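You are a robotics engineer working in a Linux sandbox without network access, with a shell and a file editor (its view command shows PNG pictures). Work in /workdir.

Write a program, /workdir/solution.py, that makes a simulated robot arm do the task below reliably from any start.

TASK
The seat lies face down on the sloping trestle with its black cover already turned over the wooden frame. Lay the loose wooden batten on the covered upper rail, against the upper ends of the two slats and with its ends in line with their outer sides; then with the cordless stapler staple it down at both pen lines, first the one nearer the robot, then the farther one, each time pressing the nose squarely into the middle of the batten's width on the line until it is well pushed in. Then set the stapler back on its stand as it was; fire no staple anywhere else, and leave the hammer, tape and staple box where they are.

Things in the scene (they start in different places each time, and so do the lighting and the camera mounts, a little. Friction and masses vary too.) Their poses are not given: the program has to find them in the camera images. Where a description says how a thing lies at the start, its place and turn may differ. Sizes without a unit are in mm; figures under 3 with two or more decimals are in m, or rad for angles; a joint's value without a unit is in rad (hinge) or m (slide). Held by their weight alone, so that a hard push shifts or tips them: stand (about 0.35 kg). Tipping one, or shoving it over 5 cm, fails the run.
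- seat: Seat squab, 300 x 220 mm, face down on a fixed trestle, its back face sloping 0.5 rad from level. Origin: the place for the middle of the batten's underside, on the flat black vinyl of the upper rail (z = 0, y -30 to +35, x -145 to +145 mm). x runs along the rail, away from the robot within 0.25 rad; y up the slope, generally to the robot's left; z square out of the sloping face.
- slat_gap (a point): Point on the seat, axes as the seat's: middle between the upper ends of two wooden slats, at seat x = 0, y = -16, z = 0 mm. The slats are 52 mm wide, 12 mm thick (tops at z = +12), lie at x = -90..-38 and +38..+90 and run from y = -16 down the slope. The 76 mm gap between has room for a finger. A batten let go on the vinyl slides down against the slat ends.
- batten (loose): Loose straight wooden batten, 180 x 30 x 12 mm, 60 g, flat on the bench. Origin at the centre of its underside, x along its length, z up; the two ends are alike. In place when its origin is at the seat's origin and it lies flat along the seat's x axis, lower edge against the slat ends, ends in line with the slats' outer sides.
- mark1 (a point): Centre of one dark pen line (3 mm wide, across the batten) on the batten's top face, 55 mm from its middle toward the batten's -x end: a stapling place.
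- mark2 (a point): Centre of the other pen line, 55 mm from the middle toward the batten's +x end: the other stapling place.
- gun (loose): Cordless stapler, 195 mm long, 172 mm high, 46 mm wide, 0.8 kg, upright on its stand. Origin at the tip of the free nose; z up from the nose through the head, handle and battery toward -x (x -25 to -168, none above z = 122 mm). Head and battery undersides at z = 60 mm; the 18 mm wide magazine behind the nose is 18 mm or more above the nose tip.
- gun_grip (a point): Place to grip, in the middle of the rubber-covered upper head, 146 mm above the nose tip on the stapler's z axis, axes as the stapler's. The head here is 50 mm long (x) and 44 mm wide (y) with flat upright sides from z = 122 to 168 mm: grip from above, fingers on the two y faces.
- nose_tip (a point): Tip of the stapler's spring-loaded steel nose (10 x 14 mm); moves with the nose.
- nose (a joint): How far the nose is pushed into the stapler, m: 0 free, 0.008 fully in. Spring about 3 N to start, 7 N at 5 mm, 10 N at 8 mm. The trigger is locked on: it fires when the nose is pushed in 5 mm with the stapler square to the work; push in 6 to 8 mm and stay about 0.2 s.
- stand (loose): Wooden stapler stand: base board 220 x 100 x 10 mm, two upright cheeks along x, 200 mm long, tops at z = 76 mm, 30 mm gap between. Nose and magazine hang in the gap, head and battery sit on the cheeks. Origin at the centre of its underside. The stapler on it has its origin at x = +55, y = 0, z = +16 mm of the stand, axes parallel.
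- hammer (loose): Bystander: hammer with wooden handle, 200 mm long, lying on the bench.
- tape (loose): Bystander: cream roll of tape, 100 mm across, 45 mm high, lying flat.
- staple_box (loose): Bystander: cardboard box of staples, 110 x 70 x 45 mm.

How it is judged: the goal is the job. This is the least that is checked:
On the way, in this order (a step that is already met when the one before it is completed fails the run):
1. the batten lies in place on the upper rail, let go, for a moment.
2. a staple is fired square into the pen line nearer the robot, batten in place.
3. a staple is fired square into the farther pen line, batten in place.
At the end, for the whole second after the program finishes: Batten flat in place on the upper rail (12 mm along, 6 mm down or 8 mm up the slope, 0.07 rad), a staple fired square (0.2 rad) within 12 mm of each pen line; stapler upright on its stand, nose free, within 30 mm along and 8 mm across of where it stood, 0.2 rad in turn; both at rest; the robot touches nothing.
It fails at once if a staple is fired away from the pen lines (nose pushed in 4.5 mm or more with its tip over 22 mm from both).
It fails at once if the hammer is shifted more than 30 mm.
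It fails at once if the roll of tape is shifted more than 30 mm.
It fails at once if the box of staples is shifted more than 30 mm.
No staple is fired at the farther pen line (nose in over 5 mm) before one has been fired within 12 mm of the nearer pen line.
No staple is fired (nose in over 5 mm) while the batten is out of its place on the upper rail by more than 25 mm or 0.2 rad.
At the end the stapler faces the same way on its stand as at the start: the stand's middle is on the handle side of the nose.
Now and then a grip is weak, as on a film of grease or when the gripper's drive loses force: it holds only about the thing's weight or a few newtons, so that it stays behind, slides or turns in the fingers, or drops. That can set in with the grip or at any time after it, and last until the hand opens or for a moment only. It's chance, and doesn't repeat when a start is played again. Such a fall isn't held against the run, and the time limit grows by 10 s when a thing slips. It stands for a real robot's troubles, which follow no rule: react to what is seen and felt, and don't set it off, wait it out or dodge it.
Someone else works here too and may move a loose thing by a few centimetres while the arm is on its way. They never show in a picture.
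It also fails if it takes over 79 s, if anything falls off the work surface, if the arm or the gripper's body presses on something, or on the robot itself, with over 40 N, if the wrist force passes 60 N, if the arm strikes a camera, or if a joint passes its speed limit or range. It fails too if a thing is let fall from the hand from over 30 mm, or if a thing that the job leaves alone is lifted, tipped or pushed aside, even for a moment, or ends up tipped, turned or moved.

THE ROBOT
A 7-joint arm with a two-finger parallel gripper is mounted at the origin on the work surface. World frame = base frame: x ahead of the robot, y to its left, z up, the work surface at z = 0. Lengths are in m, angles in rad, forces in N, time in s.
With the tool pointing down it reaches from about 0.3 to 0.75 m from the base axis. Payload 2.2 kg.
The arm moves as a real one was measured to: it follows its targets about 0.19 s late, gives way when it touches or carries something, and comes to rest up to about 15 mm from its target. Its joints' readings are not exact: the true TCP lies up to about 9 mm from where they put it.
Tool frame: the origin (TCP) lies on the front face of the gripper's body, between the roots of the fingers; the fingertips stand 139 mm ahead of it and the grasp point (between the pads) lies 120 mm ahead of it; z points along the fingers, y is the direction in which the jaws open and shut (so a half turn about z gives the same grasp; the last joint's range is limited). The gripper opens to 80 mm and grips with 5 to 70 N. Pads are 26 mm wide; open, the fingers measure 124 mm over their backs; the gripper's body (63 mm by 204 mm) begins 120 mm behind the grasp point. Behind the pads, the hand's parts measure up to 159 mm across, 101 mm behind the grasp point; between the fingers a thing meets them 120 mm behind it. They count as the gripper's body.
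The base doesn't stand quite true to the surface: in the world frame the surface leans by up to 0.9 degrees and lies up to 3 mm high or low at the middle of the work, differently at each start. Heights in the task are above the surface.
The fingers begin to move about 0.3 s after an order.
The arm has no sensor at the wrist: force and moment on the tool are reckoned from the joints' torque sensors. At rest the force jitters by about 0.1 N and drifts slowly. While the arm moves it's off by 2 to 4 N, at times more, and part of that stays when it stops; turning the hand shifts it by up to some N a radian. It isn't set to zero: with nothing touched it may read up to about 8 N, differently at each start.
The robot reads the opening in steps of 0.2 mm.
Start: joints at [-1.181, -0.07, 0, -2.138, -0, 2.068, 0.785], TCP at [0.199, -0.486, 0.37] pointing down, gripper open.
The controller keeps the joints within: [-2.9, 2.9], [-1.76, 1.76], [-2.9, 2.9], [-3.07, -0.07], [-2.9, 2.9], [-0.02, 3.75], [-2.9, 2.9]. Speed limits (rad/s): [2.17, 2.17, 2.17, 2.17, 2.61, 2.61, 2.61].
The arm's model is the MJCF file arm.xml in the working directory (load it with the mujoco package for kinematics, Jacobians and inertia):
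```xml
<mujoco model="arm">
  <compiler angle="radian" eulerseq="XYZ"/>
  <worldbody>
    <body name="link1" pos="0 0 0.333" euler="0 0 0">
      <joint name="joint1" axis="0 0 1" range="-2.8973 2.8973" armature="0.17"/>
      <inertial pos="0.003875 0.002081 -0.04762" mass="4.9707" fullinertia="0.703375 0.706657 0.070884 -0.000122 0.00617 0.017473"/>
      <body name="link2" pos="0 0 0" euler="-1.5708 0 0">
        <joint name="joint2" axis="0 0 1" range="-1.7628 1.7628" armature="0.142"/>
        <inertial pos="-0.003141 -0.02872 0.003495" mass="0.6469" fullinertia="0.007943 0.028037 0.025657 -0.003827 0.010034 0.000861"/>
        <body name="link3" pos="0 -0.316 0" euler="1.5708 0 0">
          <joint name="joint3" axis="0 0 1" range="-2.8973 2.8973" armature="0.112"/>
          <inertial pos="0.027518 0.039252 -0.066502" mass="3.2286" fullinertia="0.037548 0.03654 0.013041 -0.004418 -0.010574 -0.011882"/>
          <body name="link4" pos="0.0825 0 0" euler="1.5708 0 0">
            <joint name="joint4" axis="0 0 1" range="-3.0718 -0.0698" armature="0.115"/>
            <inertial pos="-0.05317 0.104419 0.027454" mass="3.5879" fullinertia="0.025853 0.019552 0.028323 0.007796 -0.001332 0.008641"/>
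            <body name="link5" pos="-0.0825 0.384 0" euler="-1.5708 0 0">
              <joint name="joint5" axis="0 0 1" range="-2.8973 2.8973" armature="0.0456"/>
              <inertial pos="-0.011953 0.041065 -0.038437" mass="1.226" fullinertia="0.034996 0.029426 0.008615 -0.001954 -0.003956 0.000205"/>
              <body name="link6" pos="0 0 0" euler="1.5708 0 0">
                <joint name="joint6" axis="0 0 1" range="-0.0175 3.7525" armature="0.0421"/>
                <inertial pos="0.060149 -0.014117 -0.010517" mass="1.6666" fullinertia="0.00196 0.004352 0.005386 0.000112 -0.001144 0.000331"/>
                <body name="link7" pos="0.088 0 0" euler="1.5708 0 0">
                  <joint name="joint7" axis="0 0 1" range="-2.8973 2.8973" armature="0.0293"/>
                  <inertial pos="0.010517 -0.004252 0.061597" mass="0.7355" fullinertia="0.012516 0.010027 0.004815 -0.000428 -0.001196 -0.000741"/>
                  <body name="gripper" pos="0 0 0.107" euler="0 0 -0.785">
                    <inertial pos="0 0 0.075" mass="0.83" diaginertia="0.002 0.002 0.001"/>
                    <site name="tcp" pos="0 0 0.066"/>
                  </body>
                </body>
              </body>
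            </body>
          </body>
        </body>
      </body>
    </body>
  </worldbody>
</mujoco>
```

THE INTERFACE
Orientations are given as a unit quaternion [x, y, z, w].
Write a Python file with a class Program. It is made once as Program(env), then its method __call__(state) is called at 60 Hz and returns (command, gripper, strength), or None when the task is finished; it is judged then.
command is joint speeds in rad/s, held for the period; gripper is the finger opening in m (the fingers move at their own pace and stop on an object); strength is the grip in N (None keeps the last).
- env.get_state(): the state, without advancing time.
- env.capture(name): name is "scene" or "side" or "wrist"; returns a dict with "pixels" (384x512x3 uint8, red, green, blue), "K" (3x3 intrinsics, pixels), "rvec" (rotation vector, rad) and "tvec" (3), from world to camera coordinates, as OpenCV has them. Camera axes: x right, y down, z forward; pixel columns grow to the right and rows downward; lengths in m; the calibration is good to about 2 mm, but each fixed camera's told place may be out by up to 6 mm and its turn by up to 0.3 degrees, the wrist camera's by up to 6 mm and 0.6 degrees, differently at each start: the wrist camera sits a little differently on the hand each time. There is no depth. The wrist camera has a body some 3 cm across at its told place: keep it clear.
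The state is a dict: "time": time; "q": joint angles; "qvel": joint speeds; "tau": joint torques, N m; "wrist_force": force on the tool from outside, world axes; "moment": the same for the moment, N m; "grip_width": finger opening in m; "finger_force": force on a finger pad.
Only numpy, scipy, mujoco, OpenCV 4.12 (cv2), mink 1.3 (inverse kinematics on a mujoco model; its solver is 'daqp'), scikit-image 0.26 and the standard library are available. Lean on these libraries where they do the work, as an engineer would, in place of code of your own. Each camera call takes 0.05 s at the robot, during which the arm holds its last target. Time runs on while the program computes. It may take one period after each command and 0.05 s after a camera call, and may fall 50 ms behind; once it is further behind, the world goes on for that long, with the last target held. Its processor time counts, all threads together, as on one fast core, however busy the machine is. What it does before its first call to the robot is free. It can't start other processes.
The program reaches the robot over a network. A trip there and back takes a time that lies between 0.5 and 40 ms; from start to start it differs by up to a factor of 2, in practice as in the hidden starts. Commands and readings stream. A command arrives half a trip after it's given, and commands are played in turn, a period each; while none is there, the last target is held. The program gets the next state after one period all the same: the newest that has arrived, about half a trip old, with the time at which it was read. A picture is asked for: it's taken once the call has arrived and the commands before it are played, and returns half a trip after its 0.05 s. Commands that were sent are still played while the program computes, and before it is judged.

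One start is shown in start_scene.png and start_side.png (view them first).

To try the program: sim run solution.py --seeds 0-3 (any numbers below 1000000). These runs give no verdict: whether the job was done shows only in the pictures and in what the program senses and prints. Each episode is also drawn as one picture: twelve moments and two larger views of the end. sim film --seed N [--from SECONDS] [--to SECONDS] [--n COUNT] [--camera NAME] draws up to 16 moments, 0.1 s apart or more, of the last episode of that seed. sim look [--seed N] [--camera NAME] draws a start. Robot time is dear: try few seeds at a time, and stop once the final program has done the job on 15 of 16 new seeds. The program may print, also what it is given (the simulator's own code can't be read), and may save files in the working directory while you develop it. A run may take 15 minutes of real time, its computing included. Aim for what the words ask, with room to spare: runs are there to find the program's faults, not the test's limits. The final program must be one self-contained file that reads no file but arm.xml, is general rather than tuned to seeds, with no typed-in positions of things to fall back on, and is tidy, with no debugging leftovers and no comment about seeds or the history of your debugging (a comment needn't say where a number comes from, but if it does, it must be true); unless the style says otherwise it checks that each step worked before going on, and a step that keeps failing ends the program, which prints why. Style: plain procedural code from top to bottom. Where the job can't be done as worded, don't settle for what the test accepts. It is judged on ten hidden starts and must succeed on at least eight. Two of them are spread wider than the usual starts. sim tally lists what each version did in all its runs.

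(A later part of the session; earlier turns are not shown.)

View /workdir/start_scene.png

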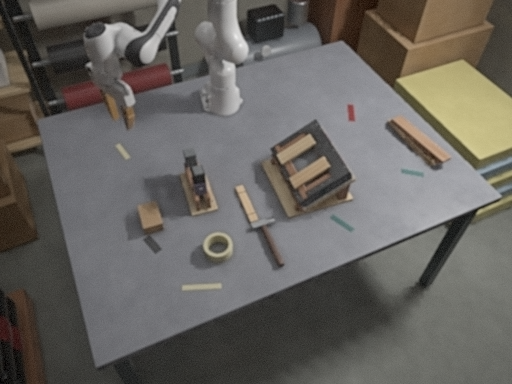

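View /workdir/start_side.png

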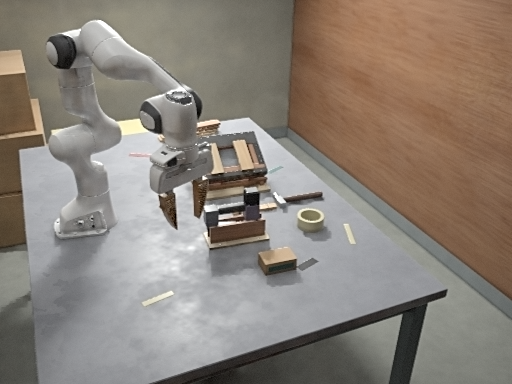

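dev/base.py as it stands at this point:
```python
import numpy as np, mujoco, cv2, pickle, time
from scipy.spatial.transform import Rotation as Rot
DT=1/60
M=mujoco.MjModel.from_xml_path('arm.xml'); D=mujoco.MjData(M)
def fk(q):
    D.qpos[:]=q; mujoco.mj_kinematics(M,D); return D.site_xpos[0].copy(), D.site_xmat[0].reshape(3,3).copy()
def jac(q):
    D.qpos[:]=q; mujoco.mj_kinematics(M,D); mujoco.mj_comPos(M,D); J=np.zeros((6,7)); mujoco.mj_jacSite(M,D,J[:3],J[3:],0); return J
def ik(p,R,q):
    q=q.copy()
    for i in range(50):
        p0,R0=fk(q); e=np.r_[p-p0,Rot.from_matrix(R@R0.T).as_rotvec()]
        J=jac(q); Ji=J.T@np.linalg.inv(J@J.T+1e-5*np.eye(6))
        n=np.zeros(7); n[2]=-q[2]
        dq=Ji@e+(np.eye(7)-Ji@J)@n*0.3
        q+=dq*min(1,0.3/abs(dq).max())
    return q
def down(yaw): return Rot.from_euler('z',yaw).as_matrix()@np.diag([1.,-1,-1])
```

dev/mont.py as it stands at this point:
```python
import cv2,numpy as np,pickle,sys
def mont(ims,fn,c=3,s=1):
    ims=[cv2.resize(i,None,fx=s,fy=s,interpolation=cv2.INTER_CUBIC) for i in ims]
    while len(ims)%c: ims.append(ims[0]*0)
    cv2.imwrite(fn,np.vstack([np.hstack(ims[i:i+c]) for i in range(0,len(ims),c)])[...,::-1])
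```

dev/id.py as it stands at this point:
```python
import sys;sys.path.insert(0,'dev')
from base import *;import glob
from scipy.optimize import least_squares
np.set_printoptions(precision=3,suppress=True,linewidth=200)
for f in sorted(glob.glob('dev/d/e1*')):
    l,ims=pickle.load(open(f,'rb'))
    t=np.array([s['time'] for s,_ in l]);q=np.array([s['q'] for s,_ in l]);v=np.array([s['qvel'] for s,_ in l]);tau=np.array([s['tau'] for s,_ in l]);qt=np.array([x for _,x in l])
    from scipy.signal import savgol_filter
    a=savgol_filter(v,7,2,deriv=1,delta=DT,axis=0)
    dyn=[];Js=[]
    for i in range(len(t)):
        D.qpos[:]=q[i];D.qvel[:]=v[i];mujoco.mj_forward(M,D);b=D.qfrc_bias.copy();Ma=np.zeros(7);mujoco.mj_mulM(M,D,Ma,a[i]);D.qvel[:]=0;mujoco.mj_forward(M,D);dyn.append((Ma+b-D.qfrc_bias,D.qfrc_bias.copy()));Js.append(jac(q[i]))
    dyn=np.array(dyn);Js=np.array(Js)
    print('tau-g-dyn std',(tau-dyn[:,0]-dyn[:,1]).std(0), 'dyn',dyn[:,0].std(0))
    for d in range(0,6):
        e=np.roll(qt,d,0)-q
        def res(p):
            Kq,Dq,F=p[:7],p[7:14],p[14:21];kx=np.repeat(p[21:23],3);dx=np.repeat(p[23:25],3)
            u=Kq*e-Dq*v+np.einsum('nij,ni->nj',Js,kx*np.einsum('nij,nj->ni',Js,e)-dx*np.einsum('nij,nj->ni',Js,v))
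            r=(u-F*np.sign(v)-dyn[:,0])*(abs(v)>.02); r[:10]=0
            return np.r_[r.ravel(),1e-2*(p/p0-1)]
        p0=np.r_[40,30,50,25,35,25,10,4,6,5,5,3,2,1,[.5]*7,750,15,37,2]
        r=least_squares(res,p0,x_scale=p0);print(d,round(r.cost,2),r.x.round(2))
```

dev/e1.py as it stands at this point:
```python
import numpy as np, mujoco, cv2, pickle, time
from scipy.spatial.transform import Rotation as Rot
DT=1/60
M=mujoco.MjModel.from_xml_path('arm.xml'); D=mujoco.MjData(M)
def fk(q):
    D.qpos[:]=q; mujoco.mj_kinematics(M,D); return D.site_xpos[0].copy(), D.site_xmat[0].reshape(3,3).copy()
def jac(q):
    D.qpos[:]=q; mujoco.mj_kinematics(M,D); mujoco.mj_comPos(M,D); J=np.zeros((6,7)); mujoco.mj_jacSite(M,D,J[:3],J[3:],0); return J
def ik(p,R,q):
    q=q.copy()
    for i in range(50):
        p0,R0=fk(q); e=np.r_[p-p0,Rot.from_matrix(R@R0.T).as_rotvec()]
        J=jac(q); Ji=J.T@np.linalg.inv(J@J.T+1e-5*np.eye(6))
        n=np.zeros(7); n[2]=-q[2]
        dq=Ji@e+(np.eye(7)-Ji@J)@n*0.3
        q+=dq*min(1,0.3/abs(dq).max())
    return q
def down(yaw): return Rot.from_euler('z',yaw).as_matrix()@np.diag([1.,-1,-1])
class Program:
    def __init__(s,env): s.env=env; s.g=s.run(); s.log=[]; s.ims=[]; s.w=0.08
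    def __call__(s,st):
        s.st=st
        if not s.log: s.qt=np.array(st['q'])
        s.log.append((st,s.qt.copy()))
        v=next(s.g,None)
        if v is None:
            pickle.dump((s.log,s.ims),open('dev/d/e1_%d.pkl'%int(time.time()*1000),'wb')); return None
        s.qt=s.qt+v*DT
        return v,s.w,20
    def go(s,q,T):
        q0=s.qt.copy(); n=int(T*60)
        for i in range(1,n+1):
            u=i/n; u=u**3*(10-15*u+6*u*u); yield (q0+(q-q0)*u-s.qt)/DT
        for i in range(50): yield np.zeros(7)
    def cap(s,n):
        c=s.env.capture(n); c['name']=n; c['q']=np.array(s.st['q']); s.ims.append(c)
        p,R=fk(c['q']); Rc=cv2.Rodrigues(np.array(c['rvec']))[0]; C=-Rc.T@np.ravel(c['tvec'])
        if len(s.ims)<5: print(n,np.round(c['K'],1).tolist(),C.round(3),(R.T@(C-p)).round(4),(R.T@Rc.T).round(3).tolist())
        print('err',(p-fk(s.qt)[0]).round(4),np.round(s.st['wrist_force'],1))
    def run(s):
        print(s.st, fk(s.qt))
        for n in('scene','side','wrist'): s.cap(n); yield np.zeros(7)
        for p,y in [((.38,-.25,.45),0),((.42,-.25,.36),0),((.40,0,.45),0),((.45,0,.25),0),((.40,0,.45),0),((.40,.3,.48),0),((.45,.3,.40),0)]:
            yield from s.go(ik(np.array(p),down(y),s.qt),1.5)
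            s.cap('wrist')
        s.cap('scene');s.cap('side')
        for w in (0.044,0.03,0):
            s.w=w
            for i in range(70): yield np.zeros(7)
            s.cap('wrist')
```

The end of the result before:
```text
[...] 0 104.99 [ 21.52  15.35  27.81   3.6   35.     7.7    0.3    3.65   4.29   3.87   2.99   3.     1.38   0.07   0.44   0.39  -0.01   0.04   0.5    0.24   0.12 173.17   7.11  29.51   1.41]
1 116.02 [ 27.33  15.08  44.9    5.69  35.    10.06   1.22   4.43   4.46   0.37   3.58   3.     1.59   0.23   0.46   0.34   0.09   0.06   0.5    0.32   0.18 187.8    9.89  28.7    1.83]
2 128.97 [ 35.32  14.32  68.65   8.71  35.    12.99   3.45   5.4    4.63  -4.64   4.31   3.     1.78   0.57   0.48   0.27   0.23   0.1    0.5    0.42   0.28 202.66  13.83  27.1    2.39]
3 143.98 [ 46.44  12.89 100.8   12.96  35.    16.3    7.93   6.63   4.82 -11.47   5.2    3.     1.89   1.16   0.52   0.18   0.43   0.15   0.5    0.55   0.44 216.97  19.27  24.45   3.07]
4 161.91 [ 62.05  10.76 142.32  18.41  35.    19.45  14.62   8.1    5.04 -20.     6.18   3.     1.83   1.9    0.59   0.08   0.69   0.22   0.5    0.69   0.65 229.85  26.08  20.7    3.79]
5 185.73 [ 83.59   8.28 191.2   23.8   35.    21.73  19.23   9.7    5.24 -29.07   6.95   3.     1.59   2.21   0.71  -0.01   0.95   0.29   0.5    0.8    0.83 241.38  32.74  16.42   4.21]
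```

```bash
cd /workdir; cat >> dev/id.py <<'E'
    print('tau regress')
    for d in range(0,4):
        e=np.roll(qt,d,0)-q
        def U(p):
            Kq,Dq,F=p[:7],p[7:14],p[14:21];kx=np.repeat(p[21:23],3);dx=np.repeat(p[23:25],3)
            return Kq*e-Dq*v+np.einsum('nij,ni->nj',Js,kx*np.einsum('nij,nj->ni',Js,e)-dx*np.einsum('nij,nj->ni',Js,v))
        def res(p):
            r=U(p)+p[14:21]-(tau-dyn[:,1]); r[:10]=0
            return np.r_[r.ravel(),1e-1*(p/p0-1)]
        r=least_squares(res,p0,x_scale=p0);print(d,round(r.cost,2),r.x.round(2))
        u=U(r.x)-dyn[:,0]
        print('  fric',[(u[v[:,j]>.02,j].mean().round(2),u[v[:,j]<-.02,j].mean().round(2)) for j in (0,1,3,5,6)])
E
python dev/id.py | grep -A8 regress | sed 's/np.float64//g'
```

```text
tau regress
0 767.3 [  9.31  20.47 102.8   26.43  24.93  23.07  17.89   2.8    4.92  16.05   6.82  -9.01   4.08   3.5   -0.29  -0.81  -0.24   0.45  -0.01   0.02   0.12 235.44   1.53  29.76   0.3 ]
  fric [((0.81), (-0.41)), ((0.54), (-1.94)), ((1.72), (-0.6)), ((0.52), (-0.49)), ((0.3), (-0.5))]
1 722.67 [  8.81  22.13 105.97  26.26  26.67  25.31  19.19   2.58   5.34  15.1    6.84  -8.3    4.25   3.53  -0.28  -0.74  -0.22   0.43  -0.     0.02   0.12 272.94   1.53  32.56   0.23]
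  fric [((0.8), (-0.45)), ((0.48), (-2.02)), ((1.75), (-0.6)), ((0.53), (-0.52)), ((0.28), (-0.54))]
2 683.03 [  7.99  24.1  109.2   25.71  24.55  27.33  20.1    2.31   5.81  13.87   6.81  -7.4    4.32   3.45  -0.26  -0.67  -0.19   0.4    0.     0.02   0.12 316.2    1.72  35.1    0.2 ]
  fric [((0.77), (-0.49)), ((0.4), (-2.12)), ((1.78), (-0.6)), ((0.54), (-0.54)), ((0.27), (-0.57))]
3 652.06 [  6.81  26.46 112.39  24.76  17.51  29.01  20.54   2.     6.36  12.32   6.72  -6.31   4.26   3.25  -0.24  -0.59  -0.16   0.36   0.01   0.02   0.13 365.05   2.19  37.05   0.19]
  fric [((0.75), (-0.53)), ((0.31), (-2.23)), ((1.82), (-0.59)), ((0.54), (-0.57)), ((0.25), (-0.59))]
--
tau regress
0 649.79 [ 24.46  26.2   51.37  23.94  60.85  22.64  20.12   5.32   5.92   3.57   6.06 -15.55   3.88   3.78  -0.3   -2.6   -0.34   2.32  -0.28   0.43   0.04 206.81  -5.16  26.28  -0.9 ]
  fric [((0.9), (-0.59)), ((0.57), (-1.96)), ((1.6), (-0.55)), ((0.47), (-0.49)), ((0.28), (-0.42))]
1 606.55 [ 26.57  28.32  53.3   23.71  60.08  24.72  21.34   5.33   6.33   3.36   6.02 -14.96   4.02   3.76  -0.3   -2.54  -0.33   2.3   -0.28   0.43   0.05 238.54  -5.04  28.53  -0.84]
  fric [((0.89), (-0.64)), ((0.5), (-2.04)), ((1.62), (-0.55)), ((0.47), (-0.51)), ((0.27), (-0.45))]
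2 569.54 [ 28.81  30.6   54.82  23.19  54.02  26.48  22.07   5.27   6.76   3.06   5.94 -14.24   4.05   3.62  -0.29  -2.48  -0.31   2.27  -0.28   0.43   0.05 275.52  -4.51  30.6   -0.71]
  fric [((0.88), (-0.69)), ((0.43), (-2.13)), ((1.65), (-0.55)), ((0.48), (-0.54)), ((0.25), (-0.48))]
3 542.2 [ 31.17  33.02  55.85  22.38  41.74  27.77  22.19   5.15   7.19   2.61   5.84 -13.4    3.93   3.35  -0.28  -2.4   -0.3    2.24  -0.27   0.43   0.05 318.03  -3.47  32.26  -0.53]
  fric [((0.87), (-0.74)), ((0.35), (-2.23)), ((1.69), (-0.54)), ((0.49), (-0.56)), ((0.24), (-0.51))]
```

```bash
cd /workdir; cat > dev/armsim.py <<'E'
import sys;sys.path.insert(0,'dev')
from base import *;import glob
from scipy.optimize import least_squares
from multiprocessing import Pool
np.set_printoptions(precision=3,suppress=True,linewidth=200)
class Sim:
    def __init__(s,p,q0):
        s.m=mujoco.MjModel.from_xml_path('arm.xml');s.m.opt.timestep=1/480;s.m.opt.gravity[:]=0;s.d=mujoco.MjData(s.m);s.d.qpos[:]=q0;s.p=p
        s.m.dof_frictionloss[:]=abs(p[14:21]);s.m.dof_damping[:]=abs(p[7:14]);s.m.dof_solimp[:,:2]=[.99,.999];s.m.dof_solref[:]=[.005,1];s.m.opt.noslip_iterations=2
        s.J=np.zeros((6,7));s.kx=np.repeat(p[21:23],3);s.dx=np.repeat(p[23:25],3);s.ext=np.zeros(3)
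    def step(s,qt):
        m,d,J=s.m,s.d,s.J;mujoco.mj_step1(m,d);mujoco.mj_jac(m,d,J[:3],J[3:],d.xpos[-1],m.nbody-1);e=qt-d.qpos
        d.qfrc_applied[:]=s.p[:7]*e+J.T@(s.kx*(J@e)-s.dx*(J@d.qvel))+s.p[25:32]+J[:3].T@s.ext;mujoco.mj_step2(m,d)
def load(f,T):
    l=pickle.load(open(f,'rb'))[0];l=[x for x in l if x[0]['time']<T]
    return np.array([s['time'] for s,_ in l]),np.array([s['q'] for s,_ in l]),np.array([x for _,x in l])
def res(p):
    out=[]
    for t,q,qt in data:
        s=Sim(p,q[0]);ts=np.arange(0,t[-1],1/480);Q=np.stack([np.interp(ts-p[32],t,qt[:,j]) for j in range(7)],1);o=[]
        for x in Q: s.step(x);o.append(s.d.qpos.copy())
        o=np.array(o);out.append((np.stack([np.interp(t,ts,o[:,j]) for j in range(7)],1)-q).ravel())
    return np.r_[np.concatenate(out),3e-3*(p-p0)/sc]
p0=np.r_[40,30,50,25,35,25,10,4,6,5,5,3,2,1,.6,1.2,.7,1.1,.5,.5,.4,400,15,37,2,np.zeros(7),.02]
sc=np.r_[p0[:25],np.ones(7)*.5,.03]
if __name__=='__main__':
    data=[load(sorted(glob.glob(g))[-1],T) for g,T in eval(sys.argv[1])]
    pool=Pool(4)
    def J(p):
        R=pool.map(res,[p]+[p+np.eye(33)[i]*sc[i]*.01 for i in range(33)]);return np.array([(R[i+1]-R[0])/(sc[i]*.01) for i in range(33)]).T
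    r=least_squares(res,p0,J,x_scale=sc,max_nfev=12);p=r.x
    print(res(p0)[:-33].reshape(-1,7).std(0)*1e3,r.fun[:-33].reshape(-1,7).std(0)*1e3)
    for a,b in((0,7),(7,14),(14,21),(21,25),(25,32),(32,33)):print(p[a:b])
    np.save('dev/p.npy',p)
E
cat dev/base.py > dev/e3.py; sed -n '/^class Program/,$p' dev/e1.py | sed '/def run/,$d' | sed 's/e1_/e3_/; s/range(50): yield/range(30): yield/' >> dev/e3.py; cat >> dev/e3.py <<'E'
    def run(s):
        q0=ik(np.array([.5,0,.55]),down(0),s.qt)
        yield from s.go(q0,1.5)
        r=np.random.default_rng(0)
        for i in range(7): yield from s.go(q0+r.uniform(-1,1,7)*np.array([.3,.15,.3,.15,.4,.3,.4])*(1 if i%3 else .3),.9)
        q0=ik(np.array([.52,.3,.55]),down(0),s.qt)
        yield from s.go(q0,1.2); s.cap('wrist')
        yield from s.go(ik(np.array([.56,.15,.5]),Rot.from_euler('x',.5).as_matrix()@down(0),s.qt),1.2); s.cap('wrist')
E
sim run dev/e3.py --seeds 3 | head -3; time python dev/armsim.py "[('dev/d/e1*',12),('dev/d/e3*',15)]"
```

```text
seed 3: ran (16.63 s)
  peaks (forces smoothed over 0.04 s; joint_speed as a share of its limit): {'wrist_N': 3.0, 'joint_speed': 0.69}
  printed:
[22.735 12.378  9.257 10.081 19.326 16.68  18.048] [0.595 0.852 0.79  0.635 0.461 0.667 0.752]
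[38.711 29.132 44.011 22.727 39.448 26.962 10.203]
[4.813 7.465 5.407 5.682 4.2   2.621 1.272]
[0.73  1.035 0.573 0.905 1.311 0.657 0.406]
[404.162  14.99   37.048   1.99 ]
[ 0.108  1.13  -0.155 -0.614 -0.122 -0.064  0.019]
[0.08]

real	0m22.553s
user	1m15.258s
sys	0m0.285s
```

```bash
cd /workdir; python - <<'E'
import sys;sys.path.insert(0,'dev')
from mont import *;import glob
F=sorted(glob.glob('dev/d/e2*'));I=[pickle.load(open(f,'rb'))[1] for f in F]
e3=pickle.load(open(glob.glob('dev/d/e3*')[0],'rb'))[1]
mont([e3[0]['pixels'],e3[1]['pixels'],I[1][3]['pixels'],I[0][3]['pixels']],'pics/m0.png',2,2)
mont([i[1]['pixels'][110:270,170:350] for i in I]+[i[0]['pixels'][90:250,150:330] for i in I],'pics/m1.png',3,3)
E
```

View /workdir/pics/m0.png

View /workdir/pics/m1.png

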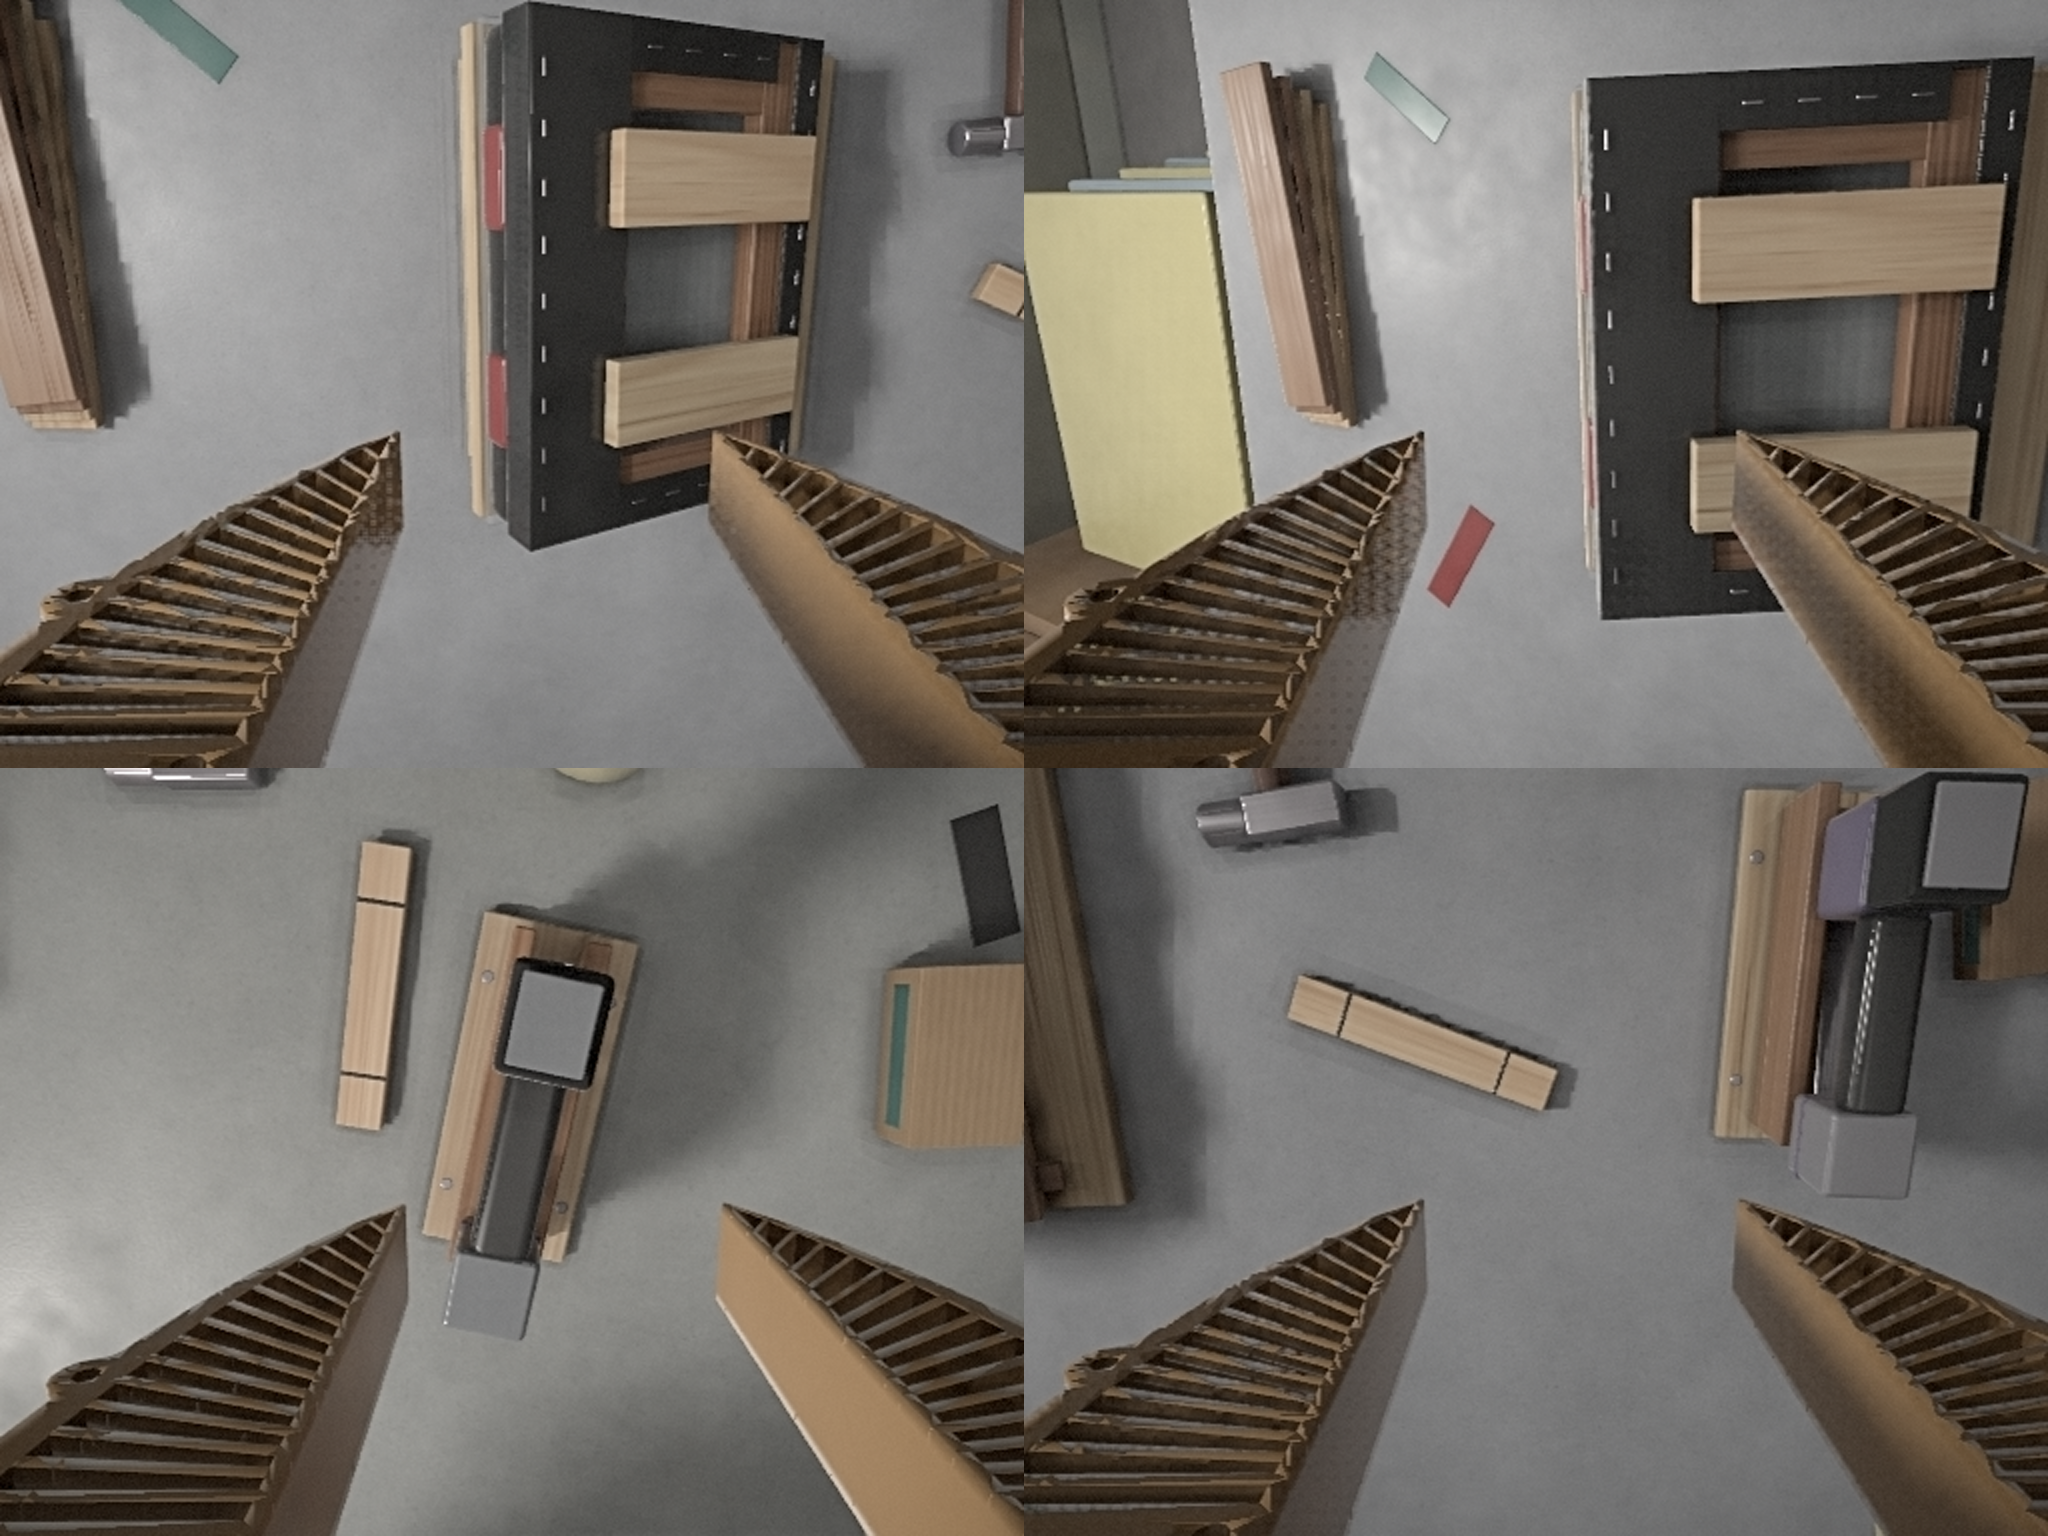

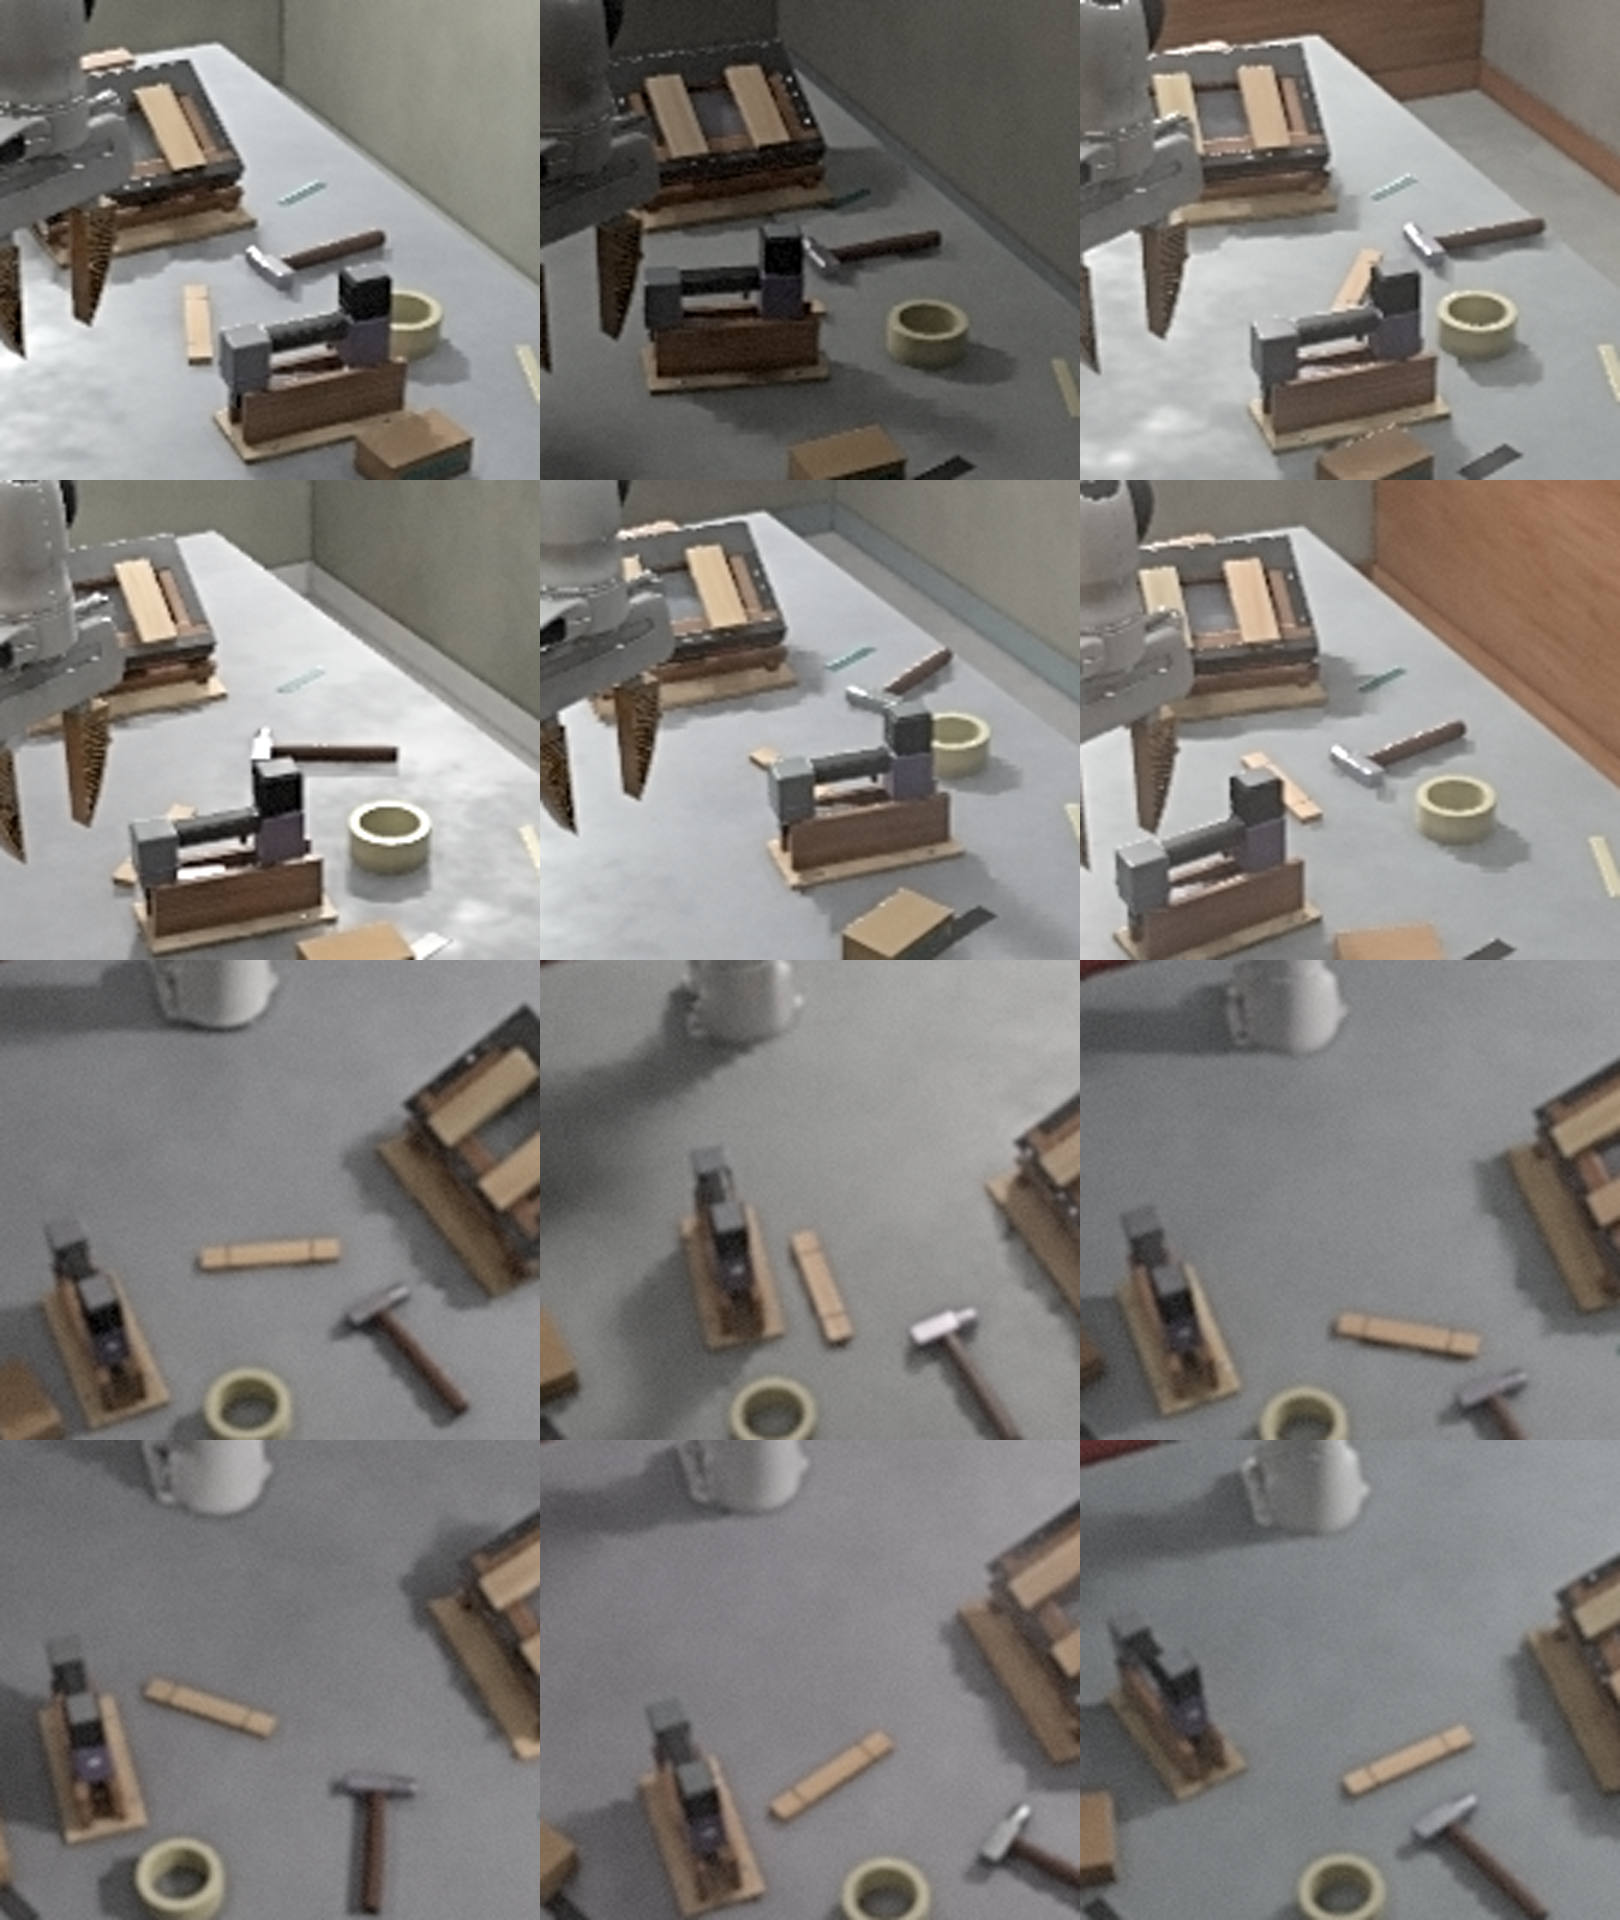

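```bash
cd /workdir; cat > dev/tri.py <<'E'
import sys;sys.path.insert(0,'dev')
from base import *;import glob
from scipy.optimize import least_squares
np.set_printoptions(precision=4,suppress=True,linewidth=200)
e3=pickle.load(open(glob.glob('dev/d/e3*')[0],'rb'))[1]
def P(c): return c['K']@np.c_[cv2.Rodrigues(np.array(c['rvec']))[0],np.ravel(c['tvec'])]
def ray(c,u):
    R=cv2.Rodrigues(np.array(c['rvec']))[0];return -R.T@np.ravel(c['tvec']),R.T@np.linalg.solve(c['K'],[u[0],u[1],1])
c=e3[1]
px=lambda x,y:np.array([(x-1024)/2-.25,y/2-.25])
obj=np.array([[90,-16,12],[38,-16,12],[-38,-16,12],[-90,-16,12]])*1e-3
im=[px(1694,198),px(1696,303),px(1692,439),px(1694,533)]
def T(p): return Rot.from_euler('ZX',[p[3],.5]).as_matrix(),p[:3]
def res(p):
    R,t=T(p);X=(obj@R.T+t);u=np.c_[X,np.ones(4)]@P(c).T;return (u[:,:2]/u[:,2:]-im).ravel()
r=least_squares(res,[.5,.3,.2,0]);print(r.x,r.fun);R,t=T(r.x)
for n,u,z in [('slat end',(2004,184),12),('slat end',(1996,290),12),('slat end',(1976,427),12),('corner',(1589,79),0),('corner',(2034,57),0),('corner',(1603,619),0),('rail',(1722,132),0),('rail',(1722,169),0),('rail',(1950,121),0),('rail',(1897,310),0),('rail',(1964,310),0)]:
    o,d=ray(c,px(*u));o=R.T@(o-t);d=R.T@d;print(n,(o+d*(z*1e-3-o[2])/d[2])*1e3)
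F=sorted(glob.glob('dev/d/e2*'));I=[pickle.load(open(f,'rb'))[1] for f in F]
c=I[1][3];px=lambda x,y:np.array([x/2-.25,(y-768)/2-.25])
obj=np.array([[55,50,-6],[55,-50,-6],[-165,50,-6],[-165,-50,-6]])*1e-3
im=[px(485,911),px(638,944),px(423,1231),px(565,1261)]
def T(p): return Rot.from_euler('Z',p[3]).as_matrix(),p[:3]
r=least_squares(res,[.5,-.3,.0,0]);print(r.x,r.fun);R,t=T(r.x)
for n,u,z in [('cap',(523,971),172),('cap',(604,987),172),('cap',(503,1066),172),('cap',(585,1081),172),('handle',(501,1100),110),('handle',(563,1105),110),('handle',(476,1248),110),('handle',(531,1255),110),('bat',(458,1253),122),('bat',(538,1265),122),('bat',(444,1325),122),('bat',(524,1339),122),('cheek',(518,927),60),('cheek',(535,930),60),('cheek',(589,939),60),('cheek',(611,943),60)]:
    o,d=ray(c,px(*u));o=R.T@(o-t);d=R.T@d;print(n,(o+d*(z*1e-3-o[2])/d[2])*1e3)
from mont import *
E1=[pickle.load(open(f,'rb'))[1] for f in sorted(glob.glob('dev/d/e1*'))]
mont([i[2]['pixels'][180:] for i in E1+I],'pics/m0.png',2,2)
E
python dev/tri.py
```

View /workdir/pics/m0.png

```text
[0.5413 0.257  0.1603 0.0381] [ 0.3378  0.0614 -0.8673 -0.6499  0.8548  1.5006 -0.3218 -0.9138]
slat end [  89.9163 -172.7726   12.    ]
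slat end [  36.4717 -173.9469   12.    ]
slat end [ -37.7439 -170.2444   12.    ]
corner [149.8869  34.1946   0.    ]
corner [ 151.1279 -189.5476    0.    ]
corner [-148.3606   34.4733   -0.    ]
rail [121.9753 -32.6115   0.    ]
rail [103.9061 -32.8391   0.    ]
rail [ 122.358  -149.3971    0.    ]
rail [  26.6211 -128.5813    0.    ]
rail [  24.8387 -165.2151    0.    ]
[ 0.5216 -0.2609  0.0201 -0.2198] [ 0.2241 -0.1939  0.0324 -0.1107  0.5199  0.8708 -0.8094 -0.5418]
cap [ 20.1909  21.5242 172.    ]
cap [ 20.7154 -12.9753 172.    ]
cap [-20.1755  21.7511 172.    ]
cap [-19.3384 -14.051  172.    ]
handle [-44.2806  18.378  110.    ]
handle [-40.3436 -13.5172 110.    ]
handle [-126.0327   15.4652  110.    ]
handle [-123.9525  -14.4538  110.    ]
bat [-126.2325   24.5007  122.    ]
bat [-124.3031  -17.9435  122.    ]
bat [-167.8498   24.1948  122.    ]
bat [-167.2012  -19.4816  122.    ]
cheek [44.8002 27.4835 60.    ]
cheek [45.1565 17.9177 60.    ]
cheek [ 46.5695 -12.5235  60.    ]
cheek [ 46.9733 -25.0168  60.    ]
```

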